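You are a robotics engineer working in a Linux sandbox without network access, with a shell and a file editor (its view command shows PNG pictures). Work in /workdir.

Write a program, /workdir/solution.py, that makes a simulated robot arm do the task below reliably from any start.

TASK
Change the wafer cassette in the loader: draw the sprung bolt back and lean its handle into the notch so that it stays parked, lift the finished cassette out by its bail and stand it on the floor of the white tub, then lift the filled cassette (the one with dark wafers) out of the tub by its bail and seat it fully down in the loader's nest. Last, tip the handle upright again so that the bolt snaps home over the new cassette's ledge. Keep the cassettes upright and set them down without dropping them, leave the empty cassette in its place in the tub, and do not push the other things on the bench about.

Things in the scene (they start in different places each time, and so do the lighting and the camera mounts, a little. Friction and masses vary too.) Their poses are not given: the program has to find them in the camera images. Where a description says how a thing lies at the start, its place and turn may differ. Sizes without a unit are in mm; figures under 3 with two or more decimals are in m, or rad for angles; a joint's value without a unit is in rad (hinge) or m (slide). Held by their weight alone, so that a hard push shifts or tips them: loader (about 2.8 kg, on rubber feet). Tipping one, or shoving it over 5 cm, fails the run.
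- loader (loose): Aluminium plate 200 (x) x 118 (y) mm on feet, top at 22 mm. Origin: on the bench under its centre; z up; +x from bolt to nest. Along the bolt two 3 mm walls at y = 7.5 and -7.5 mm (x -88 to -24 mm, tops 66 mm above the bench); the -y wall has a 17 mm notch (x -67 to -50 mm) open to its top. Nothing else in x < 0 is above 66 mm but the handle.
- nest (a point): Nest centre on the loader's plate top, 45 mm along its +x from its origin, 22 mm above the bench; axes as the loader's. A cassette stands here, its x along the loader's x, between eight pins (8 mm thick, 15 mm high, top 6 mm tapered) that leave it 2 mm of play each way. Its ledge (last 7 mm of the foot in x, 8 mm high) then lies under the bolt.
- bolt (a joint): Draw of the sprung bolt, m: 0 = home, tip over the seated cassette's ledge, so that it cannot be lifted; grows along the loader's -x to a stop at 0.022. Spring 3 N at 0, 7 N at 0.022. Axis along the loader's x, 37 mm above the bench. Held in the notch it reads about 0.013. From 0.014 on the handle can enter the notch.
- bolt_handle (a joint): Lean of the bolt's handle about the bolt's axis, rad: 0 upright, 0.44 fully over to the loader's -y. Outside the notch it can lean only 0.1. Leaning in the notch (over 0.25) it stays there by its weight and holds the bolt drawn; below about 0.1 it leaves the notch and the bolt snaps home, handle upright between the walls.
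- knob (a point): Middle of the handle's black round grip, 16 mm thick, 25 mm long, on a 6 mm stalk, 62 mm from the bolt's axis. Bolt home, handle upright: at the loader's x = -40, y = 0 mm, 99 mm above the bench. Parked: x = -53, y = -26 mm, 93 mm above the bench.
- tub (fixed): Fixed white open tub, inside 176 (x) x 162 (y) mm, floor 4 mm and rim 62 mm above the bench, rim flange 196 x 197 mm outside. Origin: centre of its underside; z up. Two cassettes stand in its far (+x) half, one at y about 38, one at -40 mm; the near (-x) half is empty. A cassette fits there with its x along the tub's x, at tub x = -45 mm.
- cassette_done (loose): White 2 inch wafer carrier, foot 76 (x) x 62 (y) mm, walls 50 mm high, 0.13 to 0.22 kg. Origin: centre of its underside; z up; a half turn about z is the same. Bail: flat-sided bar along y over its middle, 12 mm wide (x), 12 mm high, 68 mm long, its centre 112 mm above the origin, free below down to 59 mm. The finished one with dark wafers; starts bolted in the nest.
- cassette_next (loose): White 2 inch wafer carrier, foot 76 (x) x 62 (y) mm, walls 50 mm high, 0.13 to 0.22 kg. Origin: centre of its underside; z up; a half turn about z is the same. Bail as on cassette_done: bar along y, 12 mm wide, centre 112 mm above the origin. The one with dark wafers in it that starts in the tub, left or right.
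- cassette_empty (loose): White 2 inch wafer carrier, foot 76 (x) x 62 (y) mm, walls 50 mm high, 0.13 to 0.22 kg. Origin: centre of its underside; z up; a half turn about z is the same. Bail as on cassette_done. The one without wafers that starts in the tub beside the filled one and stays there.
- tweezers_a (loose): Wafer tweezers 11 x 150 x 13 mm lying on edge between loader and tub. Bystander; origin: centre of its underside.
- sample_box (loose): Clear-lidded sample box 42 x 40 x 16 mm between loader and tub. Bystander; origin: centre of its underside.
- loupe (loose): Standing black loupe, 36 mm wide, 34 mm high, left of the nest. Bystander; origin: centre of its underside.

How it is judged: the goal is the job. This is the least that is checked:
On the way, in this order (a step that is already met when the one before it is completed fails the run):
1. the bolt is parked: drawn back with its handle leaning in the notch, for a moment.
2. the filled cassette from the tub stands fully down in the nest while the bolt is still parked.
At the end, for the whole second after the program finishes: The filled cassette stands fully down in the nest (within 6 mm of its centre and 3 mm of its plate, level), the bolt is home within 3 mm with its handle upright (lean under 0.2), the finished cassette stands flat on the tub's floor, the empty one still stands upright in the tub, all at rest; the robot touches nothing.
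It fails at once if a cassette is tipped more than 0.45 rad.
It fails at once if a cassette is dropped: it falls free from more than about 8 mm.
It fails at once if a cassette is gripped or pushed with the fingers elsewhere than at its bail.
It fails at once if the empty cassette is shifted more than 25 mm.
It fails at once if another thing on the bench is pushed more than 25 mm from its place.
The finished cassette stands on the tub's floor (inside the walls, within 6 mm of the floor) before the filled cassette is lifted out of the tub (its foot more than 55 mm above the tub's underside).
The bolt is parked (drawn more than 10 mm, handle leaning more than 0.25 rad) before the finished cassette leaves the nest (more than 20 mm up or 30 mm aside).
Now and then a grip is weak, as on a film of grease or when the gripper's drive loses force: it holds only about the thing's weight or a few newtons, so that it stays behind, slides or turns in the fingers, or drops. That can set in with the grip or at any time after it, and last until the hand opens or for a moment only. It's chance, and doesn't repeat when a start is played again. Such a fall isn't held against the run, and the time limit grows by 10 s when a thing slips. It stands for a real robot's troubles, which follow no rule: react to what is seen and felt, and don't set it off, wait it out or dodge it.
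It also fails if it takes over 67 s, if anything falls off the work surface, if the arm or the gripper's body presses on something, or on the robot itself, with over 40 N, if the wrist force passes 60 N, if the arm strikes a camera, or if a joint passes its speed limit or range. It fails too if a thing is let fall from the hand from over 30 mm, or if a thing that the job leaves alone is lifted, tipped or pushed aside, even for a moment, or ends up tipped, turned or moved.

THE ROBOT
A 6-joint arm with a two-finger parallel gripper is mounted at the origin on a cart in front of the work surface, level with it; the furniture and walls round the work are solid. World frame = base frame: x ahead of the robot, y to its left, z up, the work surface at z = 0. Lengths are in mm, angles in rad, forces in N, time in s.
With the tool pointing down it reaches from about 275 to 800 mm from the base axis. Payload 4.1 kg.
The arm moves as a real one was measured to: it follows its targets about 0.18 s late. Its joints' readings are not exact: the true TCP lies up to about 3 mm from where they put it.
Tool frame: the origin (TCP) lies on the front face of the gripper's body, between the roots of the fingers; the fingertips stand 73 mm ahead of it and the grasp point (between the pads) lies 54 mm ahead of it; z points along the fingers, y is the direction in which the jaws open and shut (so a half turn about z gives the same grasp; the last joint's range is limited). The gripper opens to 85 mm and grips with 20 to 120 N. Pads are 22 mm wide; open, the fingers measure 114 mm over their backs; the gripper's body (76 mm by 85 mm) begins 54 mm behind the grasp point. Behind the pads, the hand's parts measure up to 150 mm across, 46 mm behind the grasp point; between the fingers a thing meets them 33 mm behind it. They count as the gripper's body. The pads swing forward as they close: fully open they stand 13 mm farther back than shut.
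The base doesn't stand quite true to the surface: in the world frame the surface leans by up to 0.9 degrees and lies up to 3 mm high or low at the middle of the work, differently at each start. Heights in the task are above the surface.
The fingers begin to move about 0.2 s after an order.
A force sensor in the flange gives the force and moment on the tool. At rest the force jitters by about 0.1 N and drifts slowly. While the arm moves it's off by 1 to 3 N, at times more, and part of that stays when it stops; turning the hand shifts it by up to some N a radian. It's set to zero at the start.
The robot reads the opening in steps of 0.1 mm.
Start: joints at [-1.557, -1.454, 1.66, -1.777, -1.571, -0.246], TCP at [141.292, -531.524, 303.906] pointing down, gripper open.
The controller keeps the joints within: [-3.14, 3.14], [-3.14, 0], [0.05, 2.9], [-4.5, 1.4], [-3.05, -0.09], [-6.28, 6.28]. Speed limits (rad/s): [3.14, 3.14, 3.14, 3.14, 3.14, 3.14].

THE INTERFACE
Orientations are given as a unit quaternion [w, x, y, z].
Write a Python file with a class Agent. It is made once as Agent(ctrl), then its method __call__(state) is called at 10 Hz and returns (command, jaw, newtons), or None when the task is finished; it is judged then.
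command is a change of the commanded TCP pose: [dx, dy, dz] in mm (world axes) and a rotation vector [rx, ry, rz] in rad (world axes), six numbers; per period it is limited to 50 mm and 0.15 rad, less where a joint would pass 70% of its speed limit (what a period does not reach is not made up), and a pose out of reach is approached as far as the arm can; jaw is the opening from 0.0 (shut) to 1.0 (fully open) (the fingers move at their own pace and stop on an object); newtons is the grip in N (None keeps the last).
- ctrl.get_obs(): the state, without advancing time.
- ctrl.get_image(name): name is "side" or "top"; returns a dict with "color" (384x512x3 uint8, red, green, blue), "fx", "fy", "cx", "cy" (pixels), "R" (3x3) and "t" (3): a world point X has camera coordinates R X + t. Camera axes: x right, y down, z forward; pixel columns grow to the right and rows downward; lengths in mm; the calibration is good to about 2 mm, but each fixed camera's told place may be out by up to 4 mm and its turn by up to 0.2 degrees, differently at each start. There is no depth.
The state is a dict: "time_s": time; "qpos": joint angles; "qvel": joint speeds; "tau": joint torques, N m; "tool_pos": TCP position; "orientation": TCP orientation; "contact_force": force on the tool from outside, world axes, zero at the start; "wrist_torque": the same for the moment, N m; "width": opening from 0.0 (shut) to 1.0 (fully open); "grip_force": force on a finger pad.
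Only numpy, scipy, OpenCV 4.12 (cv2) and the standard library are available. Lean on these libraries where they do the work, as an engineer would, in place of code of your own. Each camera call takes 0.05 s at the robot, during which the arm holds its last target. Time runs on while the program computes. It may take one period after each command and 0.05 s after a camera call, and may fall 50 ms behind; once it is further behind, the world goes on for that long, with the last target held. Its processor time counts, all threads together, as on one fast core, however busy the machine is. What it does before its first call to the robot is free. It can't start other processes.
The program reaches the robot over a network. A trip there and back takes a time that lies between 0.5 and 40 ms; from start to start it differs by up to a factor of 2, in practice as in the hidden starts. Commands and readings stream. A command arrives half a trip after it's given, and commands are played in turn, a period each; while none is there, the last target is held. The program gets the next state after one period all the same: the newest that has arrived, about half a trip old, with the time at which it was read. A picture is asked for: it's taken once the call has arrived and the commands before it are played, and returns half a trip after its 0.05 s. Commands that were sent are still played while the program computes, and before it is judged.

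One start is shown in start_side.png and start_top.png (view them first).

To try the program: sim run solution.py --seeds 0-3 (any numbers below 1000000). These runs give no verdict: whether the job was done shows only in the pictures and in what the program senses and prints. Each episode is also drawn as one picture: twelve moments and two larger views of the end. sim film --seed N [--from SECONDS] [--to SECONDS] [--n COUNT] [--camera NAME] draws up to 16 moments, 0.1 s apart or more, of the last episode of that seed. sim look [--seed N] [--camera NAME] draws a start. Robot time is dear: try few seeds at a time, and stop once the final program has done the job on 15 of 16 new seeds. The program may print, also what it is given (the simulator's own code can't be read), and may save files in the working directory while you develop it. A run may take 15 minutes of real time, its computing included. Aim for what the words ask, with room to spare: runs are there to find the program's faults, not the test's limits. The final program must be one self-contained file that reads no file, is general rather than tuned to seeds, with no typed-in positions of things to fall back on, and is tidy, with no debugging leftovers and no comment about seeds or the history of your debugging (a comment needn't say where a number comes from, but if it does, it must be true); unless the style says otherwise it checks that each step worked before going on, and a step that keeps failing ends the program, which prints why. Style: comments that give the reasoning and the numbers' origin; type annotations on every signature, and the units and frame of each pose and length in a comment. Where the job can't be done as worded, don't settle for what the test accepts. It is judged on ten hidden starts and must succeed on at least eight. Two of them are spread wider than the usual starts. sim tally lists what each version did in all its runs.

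View /workdir/start_side.png

View /workdir/start_top.png

```bash
cd /workdir; ls -la; sim --help; sim run --help; sim look --help; sim film --help; python3 -V; nproc; pip list 2>/dev/null
```

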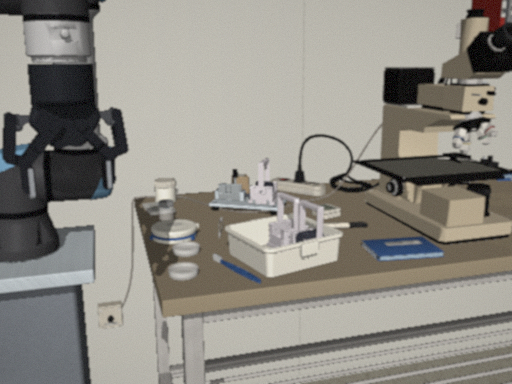

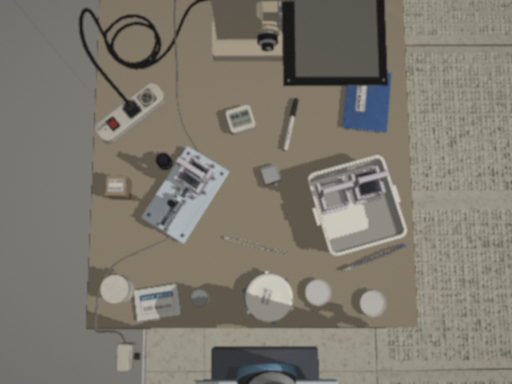

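```text
total 576
drwxr-xr-x  3 agent agent   4096 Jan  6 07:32 .
drwxr-xr-x 23 root  root    4096 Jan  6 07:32 ..
drwxr-xr-x  2 agent agent   4096 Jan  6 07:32 pics
-rw-r--r--  1 agent agent 329752 Jan  1  1970 start_side.png
-rw-r--r--  1 agent agent 245617 Jan  1  1970 start_top.png
usage: sim [-h] {run,look,film,tally} ...

positional arguments:
  {run,look,film,tally}

options:
  -h, --help            show this help message and exit
usage: sim run [-h] [--seeds SEEDS] [--film] program

positional arguments:
  program

options:
  -h, --help     show this help message and exit
  --seeds SEEDS
  --film
usage: sim look [-h] [--seed SEED] [--camera CAMERA]

options:
  -h, --help       show this help message and exit
  --seed SEED
  --camera CAMERA
usage: sim film [-h] [--seed SEED] [--from START] [--to STOP] [--n N]
                [--camera CAMERA]

options:
  -h, --help       show this help message and exit
  --seed SEED
  --from START
  --to STOP
  --n N
  --camera CAMERA
Python 3.13.15
4
```

```bash
cd /workdir; python3 -c "
import numpy,scipy,cv2;print(numpy.__version__,scipy.__version__,cv2.__version__)
print(cv2.imread('start_top.png').shape)
import matplotlib"; sim look --seed 1; sim look --seed 2 --camera top; ls -la pics; sim tally
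```

```text
2.3.5 1.16.1 4.12.0
(384, 512, 3)
picture: /workdir/pics/look_1.png
picture: /workdir/pics/look_2.png
total 568
drwxr-xr-x 2 agent agent   4096 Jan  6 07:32 .
drwxr-xr-x 3 agent agent   4096 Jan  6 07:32 ..
-rw-r--r-- 1 agent agent 329291 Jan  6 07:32 look_1.png
-rw-r--r-- 1 agent agent 241548 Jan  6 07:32 look_2.png
no runs yet
Traceback (most recent call last):
  File "<string>", line 4, in <module>
    import matplotlib
ModuleNotFoundError: No module named 'matplotlib'
```

```bash
cd /workdir; mkdir -p data; cat > cap.py <<'E'
import numpy as np, pickle, time, os
class Agent:
    def __init__(s,ctrl):
        s.c=ctrl
    def __call__(s,st):
        d={'st':st}
        for n in('top','side'):
            d[n]=[s.c.get_image(n) for _ in range(3)]
        k=len(os.listdir('/workdir/data'))
        pickle.dump(d,open(f'/workdir/data/c{time.time():.3f}_{os.getpid()}.pkl','wb'))
        print(st)
        for n in('top','side'):
            i=d[n][0];print(n,{k:np.round(v,4).tolist() for k,v in i.items() if k!='color'}, -np.array(i['R']).T@i['t'])
        return None
E
sim run cap.py --seeds 0-7; ls data pics
```

```text
seed 0: ran (1.63 s)
  peaks (forces smoothed over 0.04 s; joint_speed as a share of its limit): {'wrist_N': 0.03, 'joint_speed': 0.0}
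  printed:
    {'time_s': 0.0, 'qpos': array([-1.557108, -1.4535  ,  1.660008, -1.777296, -1.5708  , -0.24612 ]), 'qvel': array([ 1.34776595e-03, -7.23869548e-04, -2.97335238e-03, -8.12020017e-04,
           -2.70664751e-03, -1.75215210e-05]), 'tau': array([-7.21322748e-02, -2.75042077e+01, -2.27290950e+01, -2.60233688e+00,
           -5.96921253e-03,  2.46079835e-02]), 'tool_pos': array([ 141.2879188 , -531.52202756,  303.90185795]), 'orientation': array([-2.12614708e-06,  7.92746907e-01, -6.09550935e-01, -4.02324320e-06]), 'contact_force': array([0., 0., 0.]), 'wrist_torque': array([-5.37591137e-05, -7.56407904e-04,  4.57559008e-04]), 'grip_force': 0.0, 'width': 0.9996604215456675}
    top {'fx': 598.9179, 'fy': 598.9179, 'cx': 258.6325, 'cy': 198.7664, 'R': [[0.004, -1.0, -0.006], [-0.9885, -0.0031, -0.151], [0.151, 0.0066, -0.9885]], 't': [21.3946, 570.043, 1316.8406]} [ 364.55256953   14.51011756 1387.9362124 ]
    side {'fx': 537.0087, 'fy': 537.0087, 'cx': 254.9045, 'cy': 186.3491, 'R': [[0.955, -0.2958, -0.024], [-0.0894, -0.2095, -0.9737], [0.283, 0.932, -0.2265]], 't': [-521.7811, 138.0781, 1179.3809]} [  176.87691712 -1224.59879701   389.01519231]
seed 1: ran (1.63 s)
  peaks (forces smoothed over 0.04 s; joint_speed as a share of its limit): {'wrist_N': 0.04, 'joint_speed': 0.0}
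  printed:
    {'time_s': 0.0, 'qpos': array([-1.557096, -1.4535  ,  1.659996, -1.777308, -1.5708  , -0.246096]), 'qvel': array([-0.00065612,  0.00035933, -0.00271624,  0.00082696,  0.00168959,
            0.00235888]), 'tau': array([  0.43121133, -27.93503337, -22.64493787,  -2.57837241,
             0.08191441,   0.05721647]), 'tool_pos': array([ 141.29437629, -531.52611521,  303.90886202]), 'orientation': array([ 7.28574135e-06,  7.92743249e-01, -6.09555691e-01,  3.42102638e-06]), 'contact_force': array([0., 0., 0.]), 'wrist_torque': array([0.0087672 , 0.00584446, 0.00330358]), 'grip_force': 0.0, 'width': 0.9996604215456675}
    top {'fx': 598.9179, 'fy': 598.9179, 'cx': 258.6325, 'cy': 198.7664, 'R': [[-0.0192, -0.9998, 0.0066], [-0.9932, 0.0183, -0.1146], [0.1144, -0.0088, -0.9934]], 't': [13.9564, 539.3163, 1331.3991]} [ 383.62265029   15.78807385 1384.29215483]
    side {'fx': 537.0087, 'fy': 537.0087, 'cx': 254.9045, 'cy': 186.3491, 'R': [[0.9587, -0.2834, -0.0219], [-0.0969, -0.2534, -0.9625], [0.2673, 0.9249, -0.2704]], 't': [-526.6171, 120.1713, 1185.9881]} [  199.55173415 -1215.76156987   424.77914024]
seed 2: ran (1.62 s)
  peaks (forces smoothed over 0.04 s; joint_speed as a share of its limit): {'wrist_N': 0.02, 'joint_speed': 0.0}
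  printed:
    {'time_s': 0.0, 'qpos': array([-1.557084, -1.4535  ,  1.660008, -1.777296, -1.5708  , -0.246096]), 'qvel': array([-0.00084867, -0.00120515,  0.00117894,  0.00082291,  0.00055455,
           -0.00186069]), 'tau': array([-1.86794304e-01, -2.75595868e+01, -2.27427947e+01, -2.60680330e+00,
           -5.20124208e-03, -4.42373459e-02]), 'tool_pos': array([ 141.30067529, -531.5186365 ,  303.90185795]), 'orientation': array([-2.12605053e-06,  7.92746907e-01, -6.09550935e-01, -4.02329422e-06]), 'contact_force': array([0., 0., 0.]), 'wrist_torque': array([-0.00013459,  0.00127368,  0.00096048]), 'grip_force': 0.0, 'width': 0.9996604215456675}
    top {'fx': 598.9179, 'fy': 598.9179, 'cx': 258.6325, 'cy': 198.7664, 'R': [[-0.0288, -0.9994, -0.017], [-0.9884, 0.031, -0.1484], [0.1488, 0.0126, -0.9888]], 't': [27.4154, 552.3272, 1340.2434]} [ 347.24354849   -6.57248769 1407.63916958]
    side {'fx': 537.0087, 'fy': 537.0087, 'cx': 254.9045, 'cy': 186.3491, 'R': [[0.9587, -0.2838, -0.0189], [-0.0812, -0.2094, -0.9745], [0.2726, 0.9357, -0.2238]], 't': [-530.1388, 148.8001, 1183.387]} [  197.75542043 -1226.62707052   399.84025864]
seed 3: ran (1.62 s)
  peaks (forces smoothed over 0.04 s; joint_speed as a share of its limit): {'wrist_N': 0.02, 'joint_speed': 0.0}
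  printed:
    {'time_s': 0.0, 'qpos': array([-1.557096, -1.4535  ,  1.659996, -1.777296, -1.570788, -0.246096]), 'qvel': array([-0.00152191,  0.00118637, -0.00021348,  0.0016605 , -0.00137935,
           -0.00145418]), 'tau': array([-4.78060886e-01, -2.78915270e+01, -2.27190259e+01, -2.52746351e+00,
            3.98436698e-03, -8.73999648e-03]), 'tool_pos': array([ 141.29675265, -531.52367284,  303.90766201]), 'orientation': array([-1.14232058e-06,  7.92743249e-01, -6.09555691e-01,  4.40478046e-06]), 'contact_force': array([0., 0., 0.]), 'wrist_torque': array([-0.00690193,  0.00108103,  0.00526151]), 'grip_force': 0.0, 'width': 0.9996604215456675}
    top {'fx': 598.9179, 'fy': 598.9179, 'cx': 258.6325, 'cy': 198.7664, 'R': [[-0.0124, -0.9999, -0.01], [-0.9888, 0.0137, -0.1487], [0.1488, 0.008, -0.9888]], 't': [19.6765, 549.7115, 1331.7971]} [ 345.5734733     1.48032169 1398.86747455]
    side {'fx': 537.0087, 'fy': 537.0087, 'cx': 254.9045, 'cy': 186.3491, 'R': [[0.957, -0.2871, 0.0409], [-0.0321, -0.245, -0.969], [0.2882, 0.926, -0.2437]], 't': [-531.7936, 89.5667, 1184.359]} [  170.43428393 -1227.48413967   397.19984498]
seed 4: ran (1.62 s)
  peaks (forces smoothed over 0.04 s; joint_speed as a share of its limit): {'wrist_N': 0.02, 'joint_speed': 0.0}
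  printed:
    {'time_s': 0.0, 'qpos': array([-1.557096, -1.4535  ,  1.660008, -1.777296, -1.5708  , -0.246096]), 'qvel': array([-0.00011812,  0.0004529 , -0.00136743, -0.00080063, -0.00157656,
            0.00070604]), 'tau': array([  0.33767841, -28.11098698, -22.68176282,  -2.56156228,
            -0.04124531,  -0.03361119]), 'tool_pos': array([ 141.29429705, -531.52033207,  303.90185795]), 'orientation': array([-2.12607467e-06,  7.92743249e-01, -6.09555691e-01, -4.02328147e-06]), 'contact_force': array([0., 0., 0.]), 'wrist_torque': array([ 0.00122435, -0.00228994,  0.01071579]), 'grip_force': 0.0, 'width': 0.9996604215456675}
    top {'fx': 598.9179, 'fy': 598.9179, 'cx': 258.6325, 'cy': 198.7664, 'R': [[-0.0313, -0.9995, 0.0073], [-0.989, 0.0299, -0.1446], [0.1444, -0.0117, -0.9895]], 't': [18.6203, 575.9418, 1314.9201]} [ 380.39616741   16.80510542 1384.22789817]
    side {'fx': 537.0087, 'fy': 537.0087, 'cx': 254.9045, 'cy': 186.3491, 'R': [[0.9558, -0.2937, 0.0146], [-0.06, -0.2433, -0.9681], [0.2879, 0.9244, -0.2502]], 't': [-541.4237, 131.8163, 1174.8875]} [  187.17092354 -1213.02285609   429.4396567 ]
seed 5: ran (1.62 s)
  peaks (forces smoothed over 0.04 s; joint_speed as a share of its limit): {'wrist_N': 0.02, 'joint_speed': 0.0}
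  printed:
    {'time_s': 0.0, 'qpos': array([-1.557096, -1.4535  ,  1.659996, -1.777308, -1.5708  , -0.246108]), 'qvel': array([ 0.00076432,  0.00275054, -0.00077804, -0.00296094,  0.00093087,
           -0.00014398]), 'tau': array([ -0.15145955, -27.62065003, -22.83260285,  -2.55794176,
            -0.07191079,   0.02868911]), 'tool_pos': array([ 141.29437629, -531.52611521,  303.90886202]), 'orientation': array([ 7.28576187e-06,  7.92746907e-01, -6.09550935e-01,  3.42098267e-06]), 'contact_force': array([0., 0., 0.]), 'wrist_torque': array([-0.01031278, -0.00362712, -0.00087982]), 'grip_force': 0.0, 'width': 0.9996604215456675}
    top {'fx': 598.9179, 'fy': 598.9179, 'cx': 258.6325, 'cy': 198.7664, 'R': [[-0.0184, -0.9998, -0.0118], [-0.9873, 0.02, -0.1578], [0.158, 0.0087, -0.9874]], 't': [18.4209, 560.3025, 1336.4786]} [ 342.40753107   -4.46110123 1408.25793845]
    side {'fx': 537.0087, 'fy': 537.0087, 'cx': 254.9045, 'cy': 186.3491, 'R': [[0.9638, -0.2654, -0.0241], [-0.083, -0.2131, -0.9735], [0.2533, 0.9403, -0.2274]], 't': [-516.4607, 132.0025, 1193.5297]} [  206.4667526  -1231.2053448    387.52333545]
seed 6: ran (1.62 s)
  peaks (forces smoothed over 0.04 s; joint_speed as a share of its limit): {'wrist_N': 0.02, 'joint_speed': 0.0}
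  printed:
    {'time_s': 0.0, 'qpos': array([-1.557108, -1.4535  ,  1.659996, -1.777308, -1.570812, -0.246096]), 'qvel': array([-0.00082257,  0.00252196,  0.00019901, -0.0016526 , -0.00024186,
            0.00065668]), 'tau': array([ 2.83426474e-01, -2.79111415e+01, -2.27023317e+01, -2.51248861e+00,
            7.55247852e-02,  2.75278805e-02]), 'tool_pos': array([ 141.28558859, -531.52784369,  303.90886205]), 'orientation': array([ 1.10078876e-05,  7.92739592e-01, -6.09560448e-01, -1.28494767e-06]), 'contact_force': array([0., 0., 0.]), 'wrist_torque': array([ 0.00127555, -0.00690147,  0.00475882]), 'grip_force': 0.0, 'width': 0.9996604215456675}
    top {'fx': 598.9179, 'fy': 598.9179, 'cx': 258.6325, 'cy': 198.7664, 'R': [[0.0229, -0.9997, -0.0053], [-0.9909, -0.022, -0.1326], [0.1324, 0.0083, -0.9912]], 't': [-10.1035, 549.5456, 1352.1925]} [ 365.76273485   -9.20789713 1413.03213441]
    side {'fx': 537.0087, 'fy': 537.0087, 'cx': 254.9045, 'cy': 186.3491, 'R': [[0.9589, -0.2835, -0.0063], [-0.0771, -0.2395, -0.9678], [0.2729, 0.9286, -0.2515]], 't': [-523.2937, 128.5949, 1197.2751]} [  184.95661941 -1229.34524476   422.30559634]
seed 7: ran (1.62 s)
  peaks (forces smoothed over 0.04 s; joint_speed as a share of its limit): {'wrist_N': 0.02, 'joint_speed': 0.0}
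  printed:
    {'time_s': 0.0, 'qpos': array([-1.557108, -1.4535  ,  1.659996, -1.777308, -1.5708  , -0.246108]), 'qvel': array([-1.24423166e-03, -3.07308019e-06, -5.26155226e-05,  4.63375995e-04,
            1.95556371e-03, -1.26300221e-03]), 'tau': array([ -0.34979511, -27.47636441, -22.80573826,  -2.46878241,
            -0.05941839,  -0.08548793]), 'tool_pos': array([ 141.28799797, -531.52781071,  303.90886202]), 'orientation': array([ 7.28578240e-06,  7.92743249e-01, -6.09555691e-01,  3.42093895e-06]), 'contact_force': array([0., 0., 0.]), 'wrist_torque': array([ 0.00813287, -0.00283477, -0.00750911]), 'grip_force': 0.0, 'width': 0.9996604215456675}
    top {'fx': 598.9179, 'fy': 598.9179, 'cx': 258.6325, 'cy': 198.7664, 'R': [[-0.0167, -0.9998, 0.013], [-0.9901, 0.0147, -0.1395], [0.1393, -0.0152, -0.9901]], 't': [-4.1616, 547.2796, 1315.1422]} [ 358.57506255    7.84272562 1378.58398034]
    side {'fx': 537.0087, 'fy': 537.0087, 'cx': 254.9045, 'cy': 186.3491, 'R': [[0.9601, -0.2785, 0.0244], [-0.0359, -0.2094, -0.9772], [0.2773, 0.9373, -0.211]], 't': [-525.5176, 110.0074, 1197.8175]} [  176.37752145 -1246.08948905   373.08059357]
8 run
data:
c1799220786.463_904.pkl
c1799220787.713_905.pkl
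c1799220787.752_901.pkl
c1799220788.017_906.pkl
c1799220794.967_935.pkl
c1799220796.514_938.pkl
c1799220796.515_940.pkl
c1799220797.311_941.pkl

pics:
look_1.png
look_2.png
```

```bash
cd /workdir; cat > dl.py <<'E'
import pickle,glob,numpy as np,cv2
def load():
    return [pickle.load(open(f,'rb')) for f in sorted(glob.glob('/workdir/data/c*.pkl'))]
E
python3 -c "
from dl import *
D=load()
for d in D: print(np.round(d['top'][0]['t'],1), np.std(d['top'][0]['color'].astype(float)-d['top'][1]['color'])/1.414, np.std(d['side'][0]['color'].astype(float)-d['side'][1]['color'])/1.414)
def m(d,n): return np.mean([i['color'] for i in d[n]],0)[:,:,::-1].astype(np.uint8)
T=[cv2.resize(m(d,'top')[90:310,90:450],None,fx=2.5,fy=2.5,interpolation=cv2.INTER_CUBIC) for d in D]
cv2.imwrite('a.png',np.vstack([np.hstack(T[i:i+2]) for i in (0,2,4,6)]))
T=[cv2.resize(m(d,'side')[130:310,150:390],None,fx=3.5,fy=3.5,interpolation=cv2.INTER_CUBIC) for d in D]
cv2.imwrite('b.png',np.vstack([np.hstack(T[i:i+2]) for i in (0,2,4,6)]))
"
```

View /workdir/a.png

View /workdir/b.png

```text
[  27.4  552.3 1340.2] 0.8302467393190648 2.5928911545458857
[  14.   539.3 1331.4] 0.8109773243061078 2.655782227015445
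[  21.4  570.  1316.8] 0.8046144019939913 2.6276706672145194
[  19.7  549.7 1331.8] 0.8284759266231523 2.680301975941708
[  18.6  575.9 1314.9] 0.845314738417966 2.659744209324033
[  18.4  560.3 1336.5] 0.8630825476338233 2.712528031550244
[ -10.1  549.5 1352.2] 0.8679723370509831 2.7332531541153022
[  -4.2  547.3 1315.1] 0.8914149921537105 2.494768578040749
```

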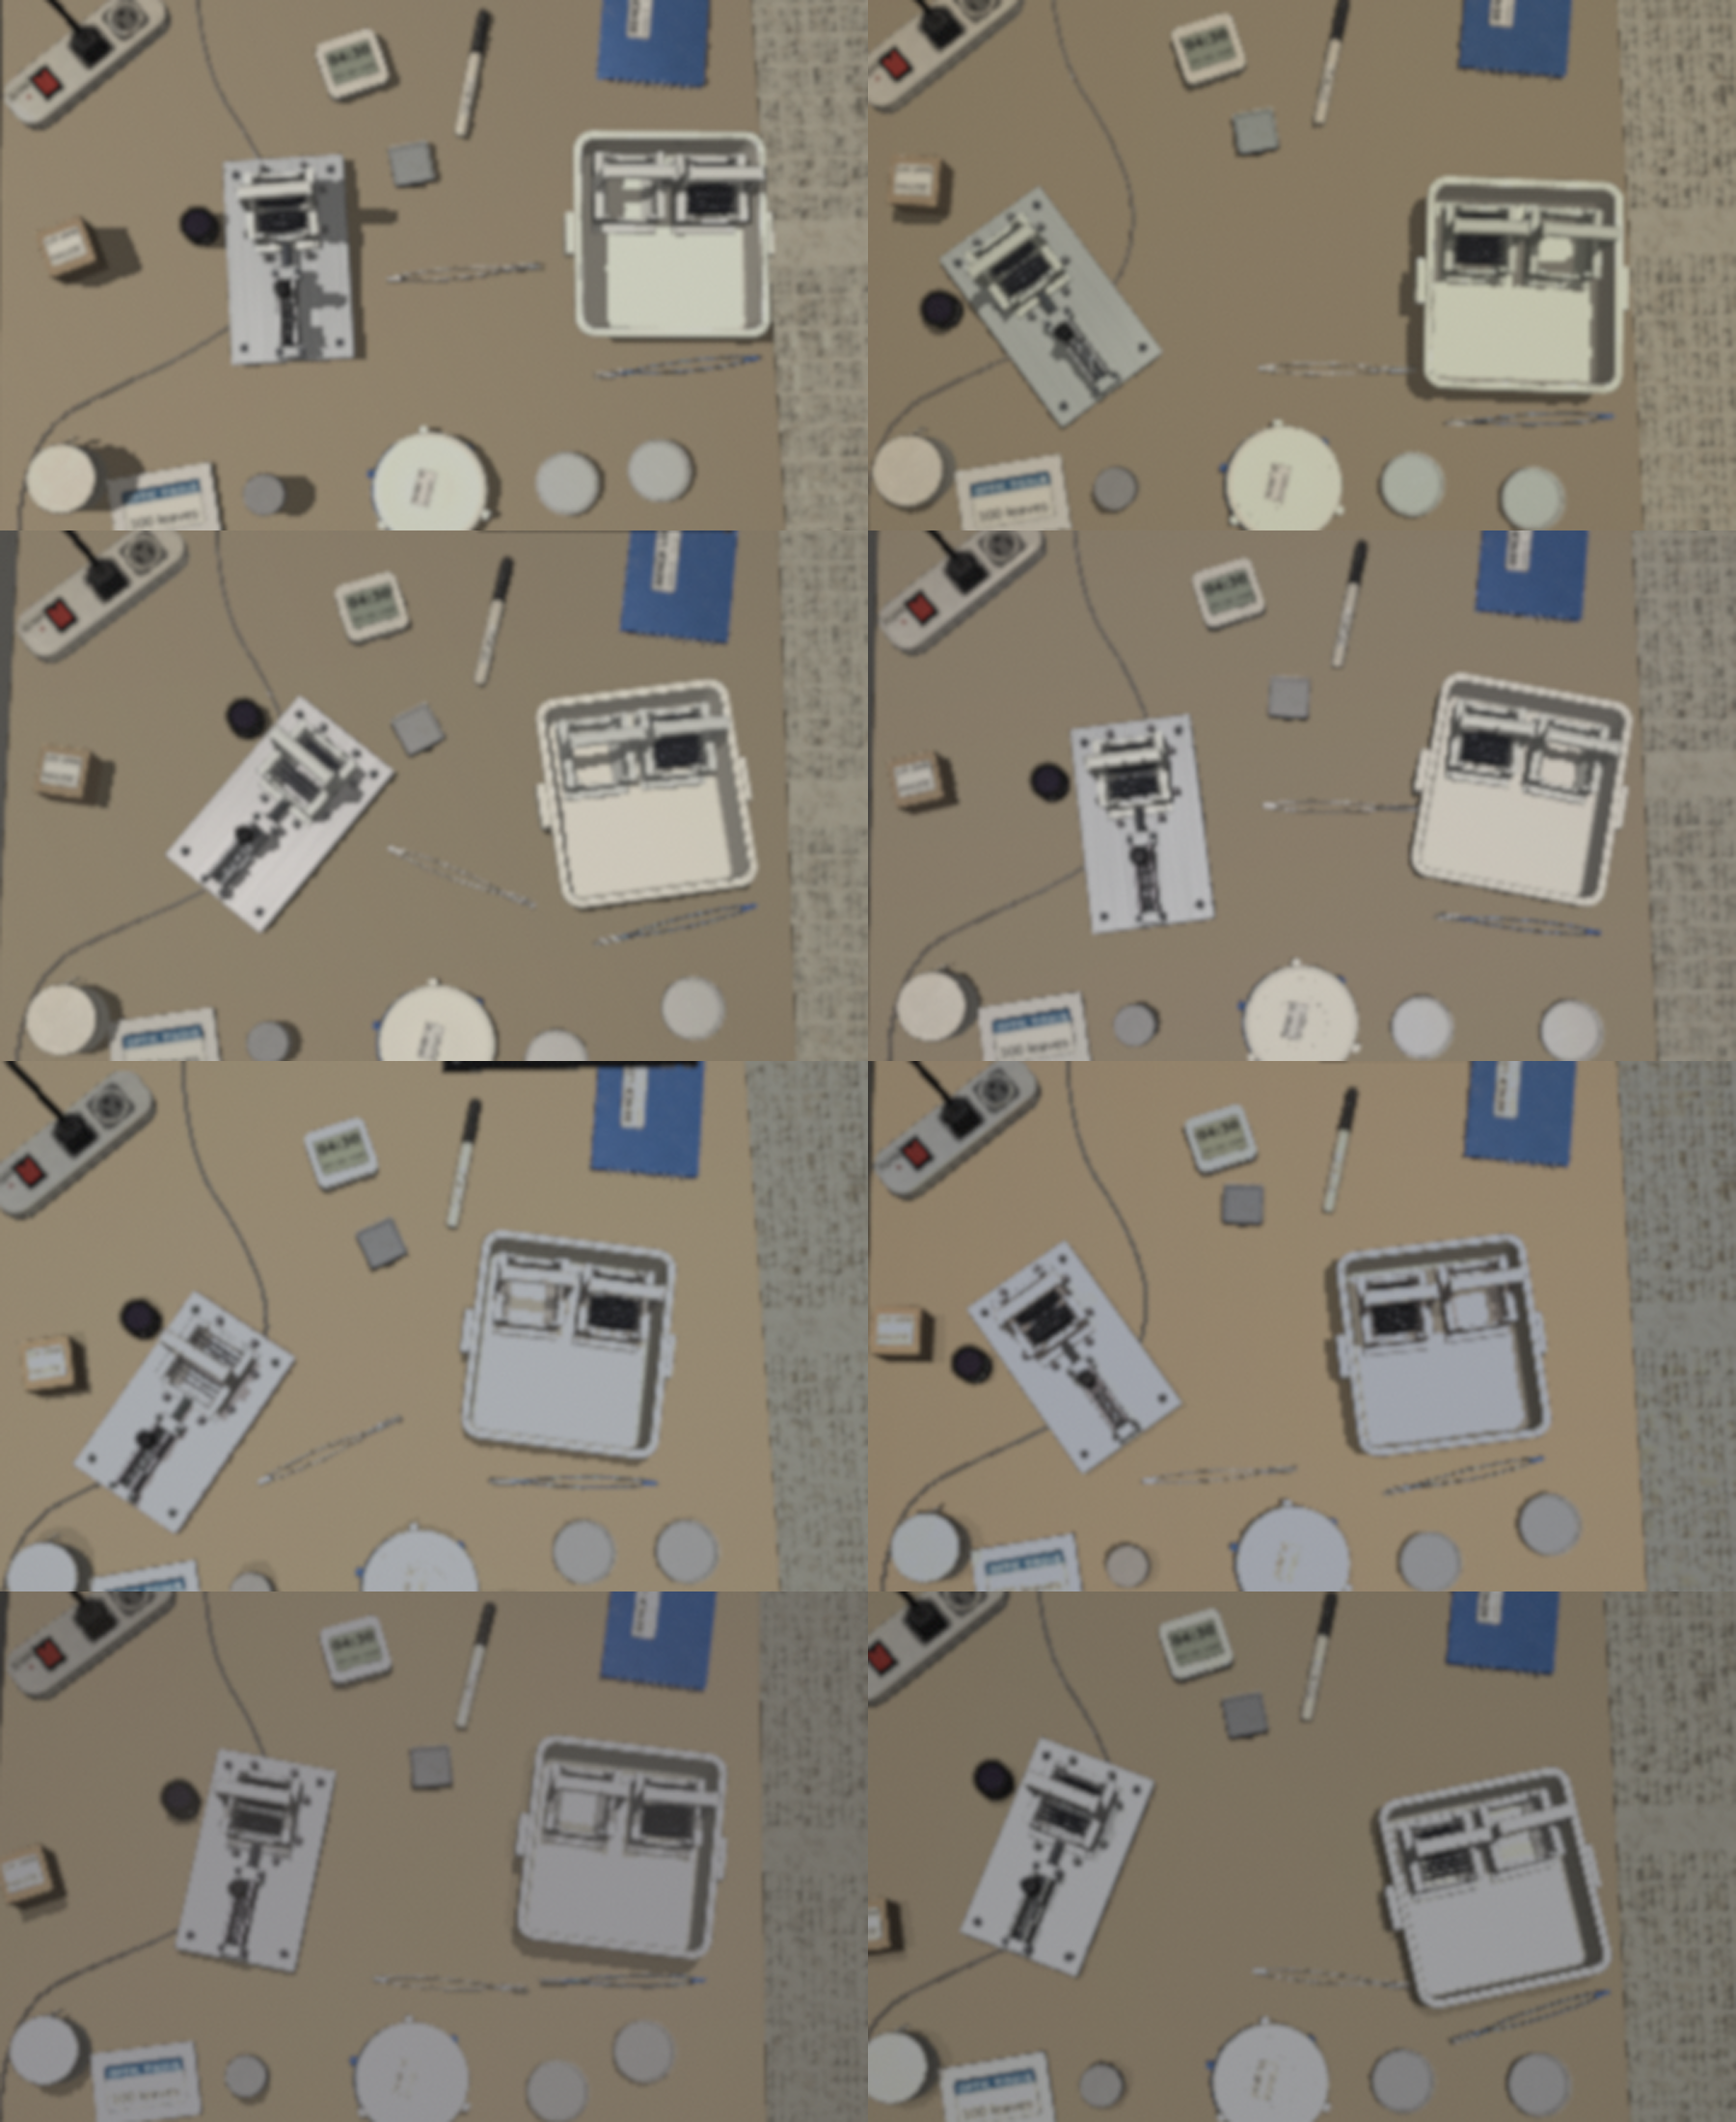

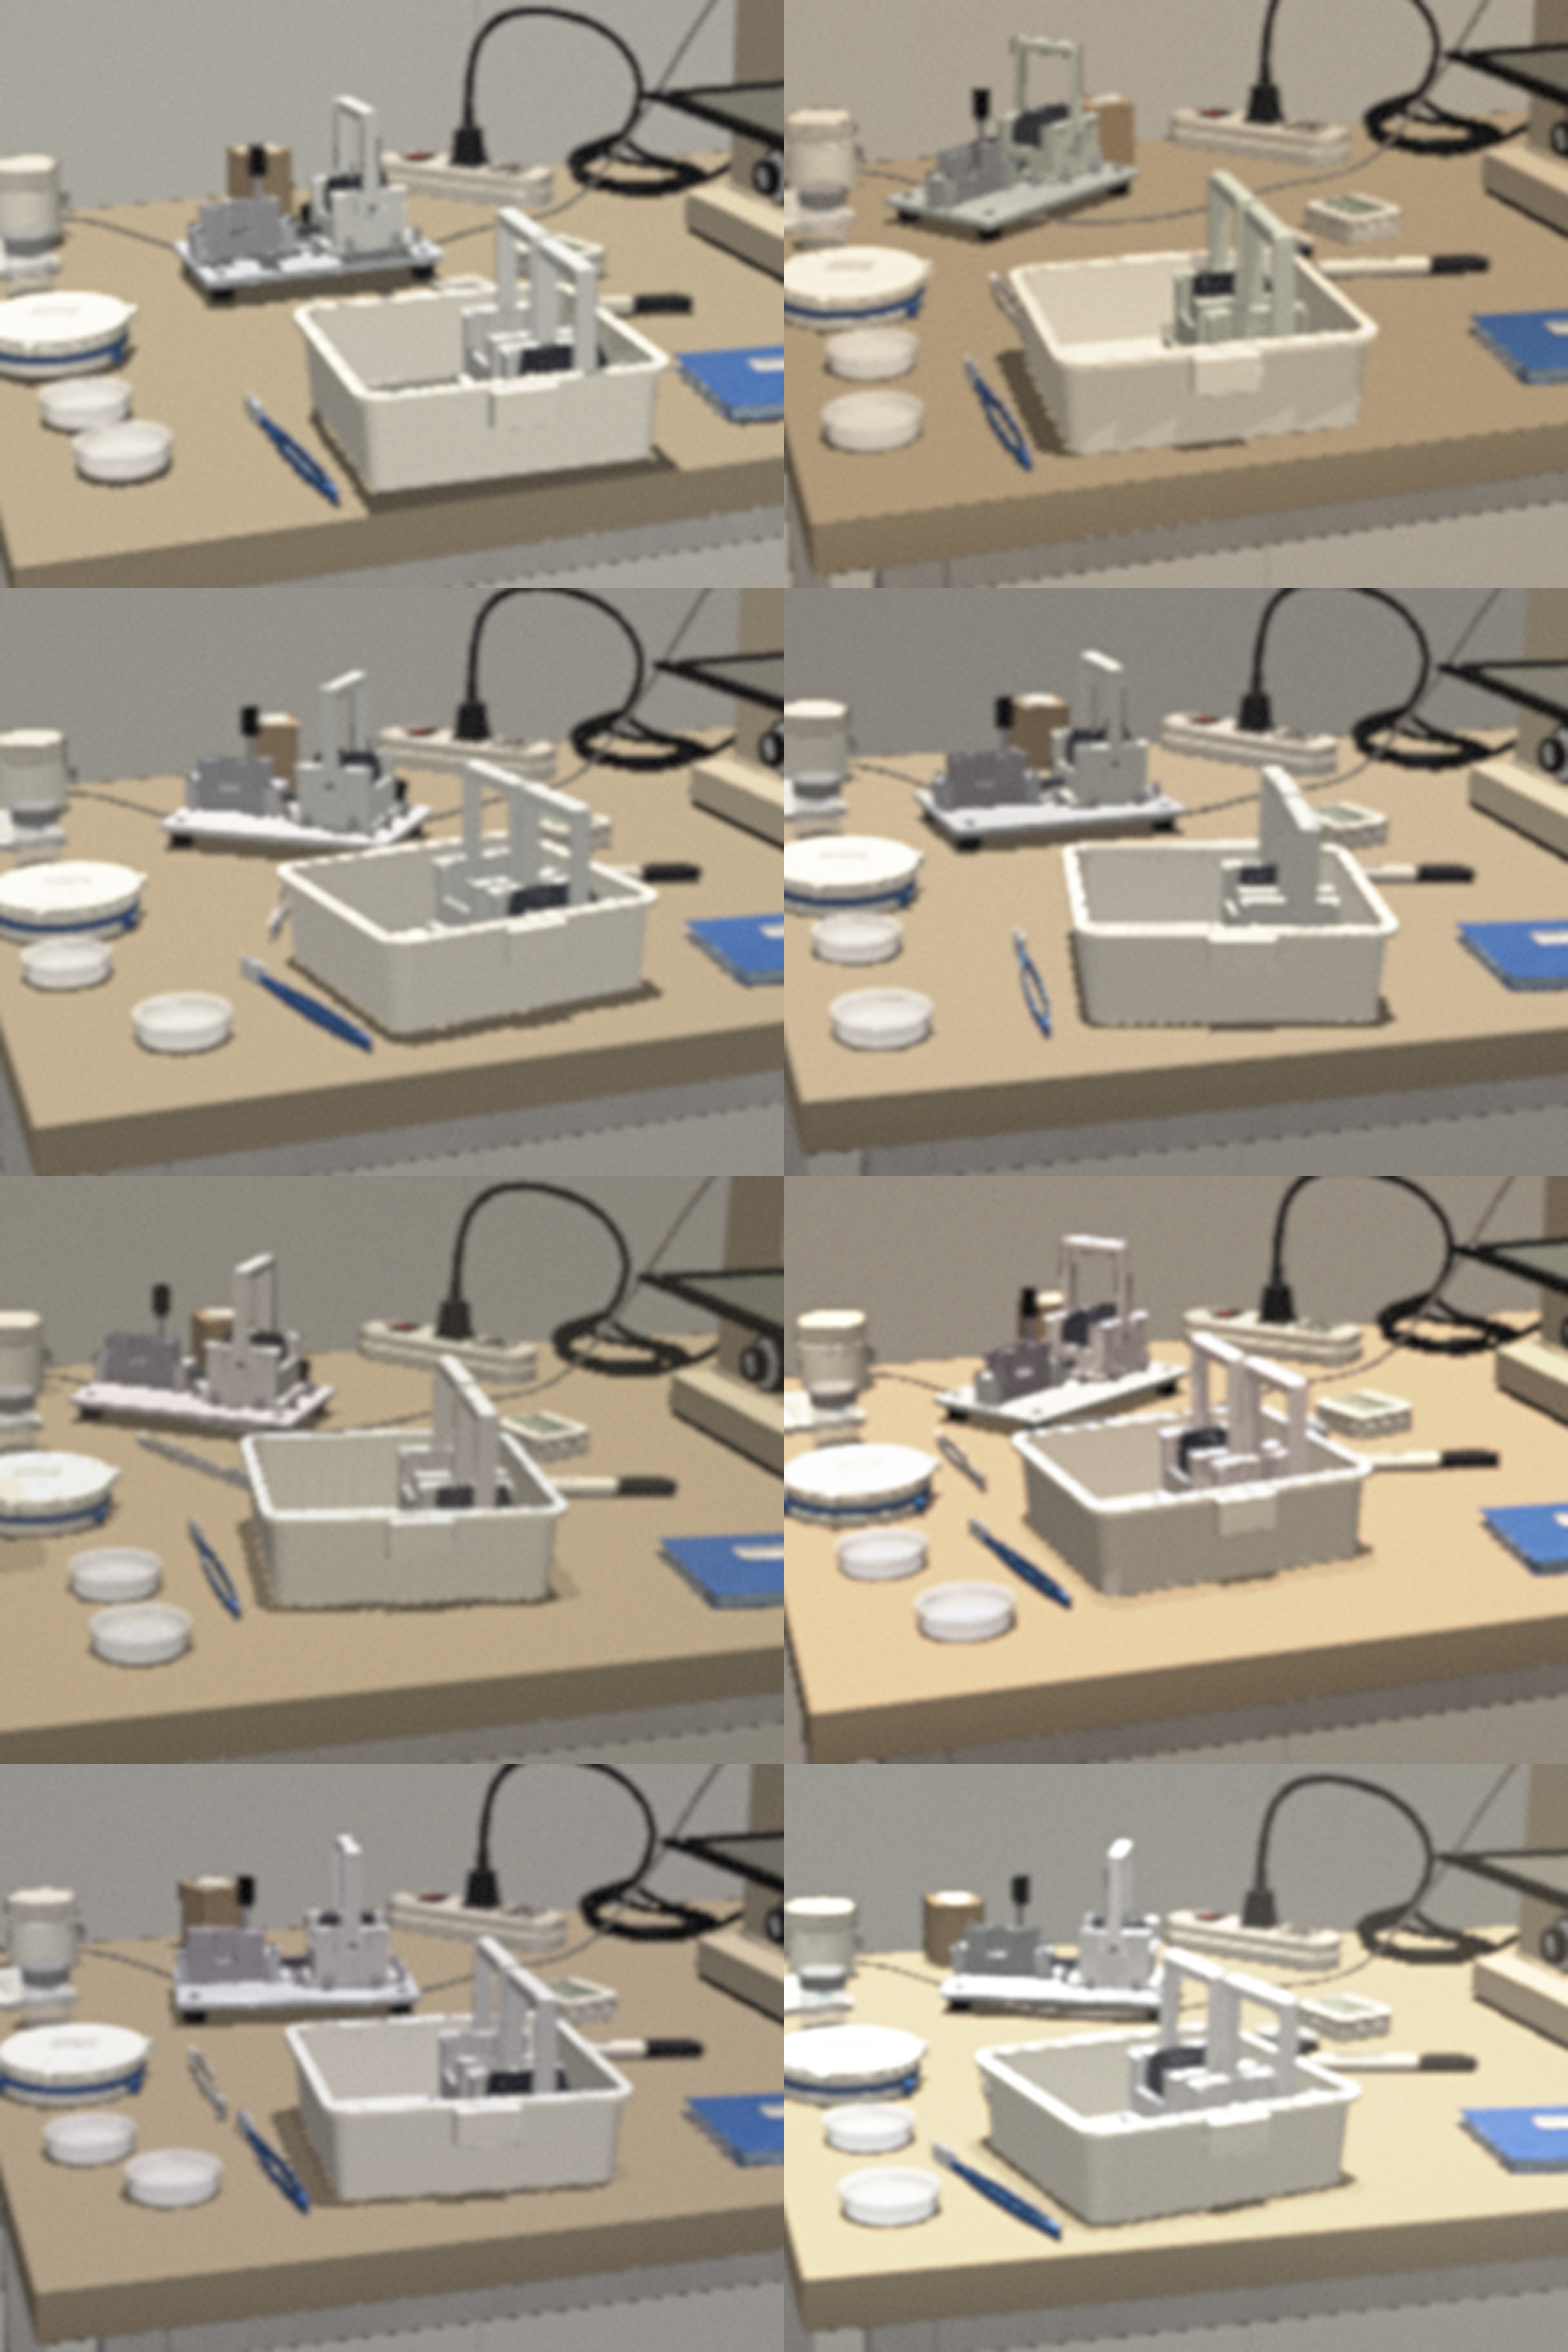

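```bash
cd /workdir; cat > v0.py <<'E'
from dl import *
D=load()
def m(d,n): return np.mean([i['color'] for i in d[n]],0).astype(np.float32)
def rect(d,z,x0,x1,y0,y1,s=1.):
    c=d['top'][0];K=np.array([[c['fx'],0,c['cx']],[0,c['fy'],c['cy']],[0,0,1]]);R=np.array(c['R']);t=np.array(c['t'])
    A=np.array([[0,-s,x1],[-s,0,y1],[0,0,z]])
    H=K@(R@A+np.outer(t,[0,0,1]))
    return cv2.warpPerspective(m(d,'top'),H,(int((y1-y0)/s),int((x1-x0)/s)),flags=cv2.INTER_CUBIC|cv2.WARP_INVERSE_MAP)
if __name__=='__main__':
  T=[np.hstack([rect(D[i],62,380,680,50,330,.3),rect(D[i],62,380,680,-350,-70,.3)]) for i in (0,3)]
  cv2.imwrite('a.png',np.clip(np.vstack(T)[:,:,::-1]*1.2,0,255))
E
python3 v0.py
```

View /workdir/a.png

```text
[ WARN:0@0.148] global loadsave.cpp:1063 imwrite_ Unsupported depth image for selected encoder is fallbacked to CV_8U.
```

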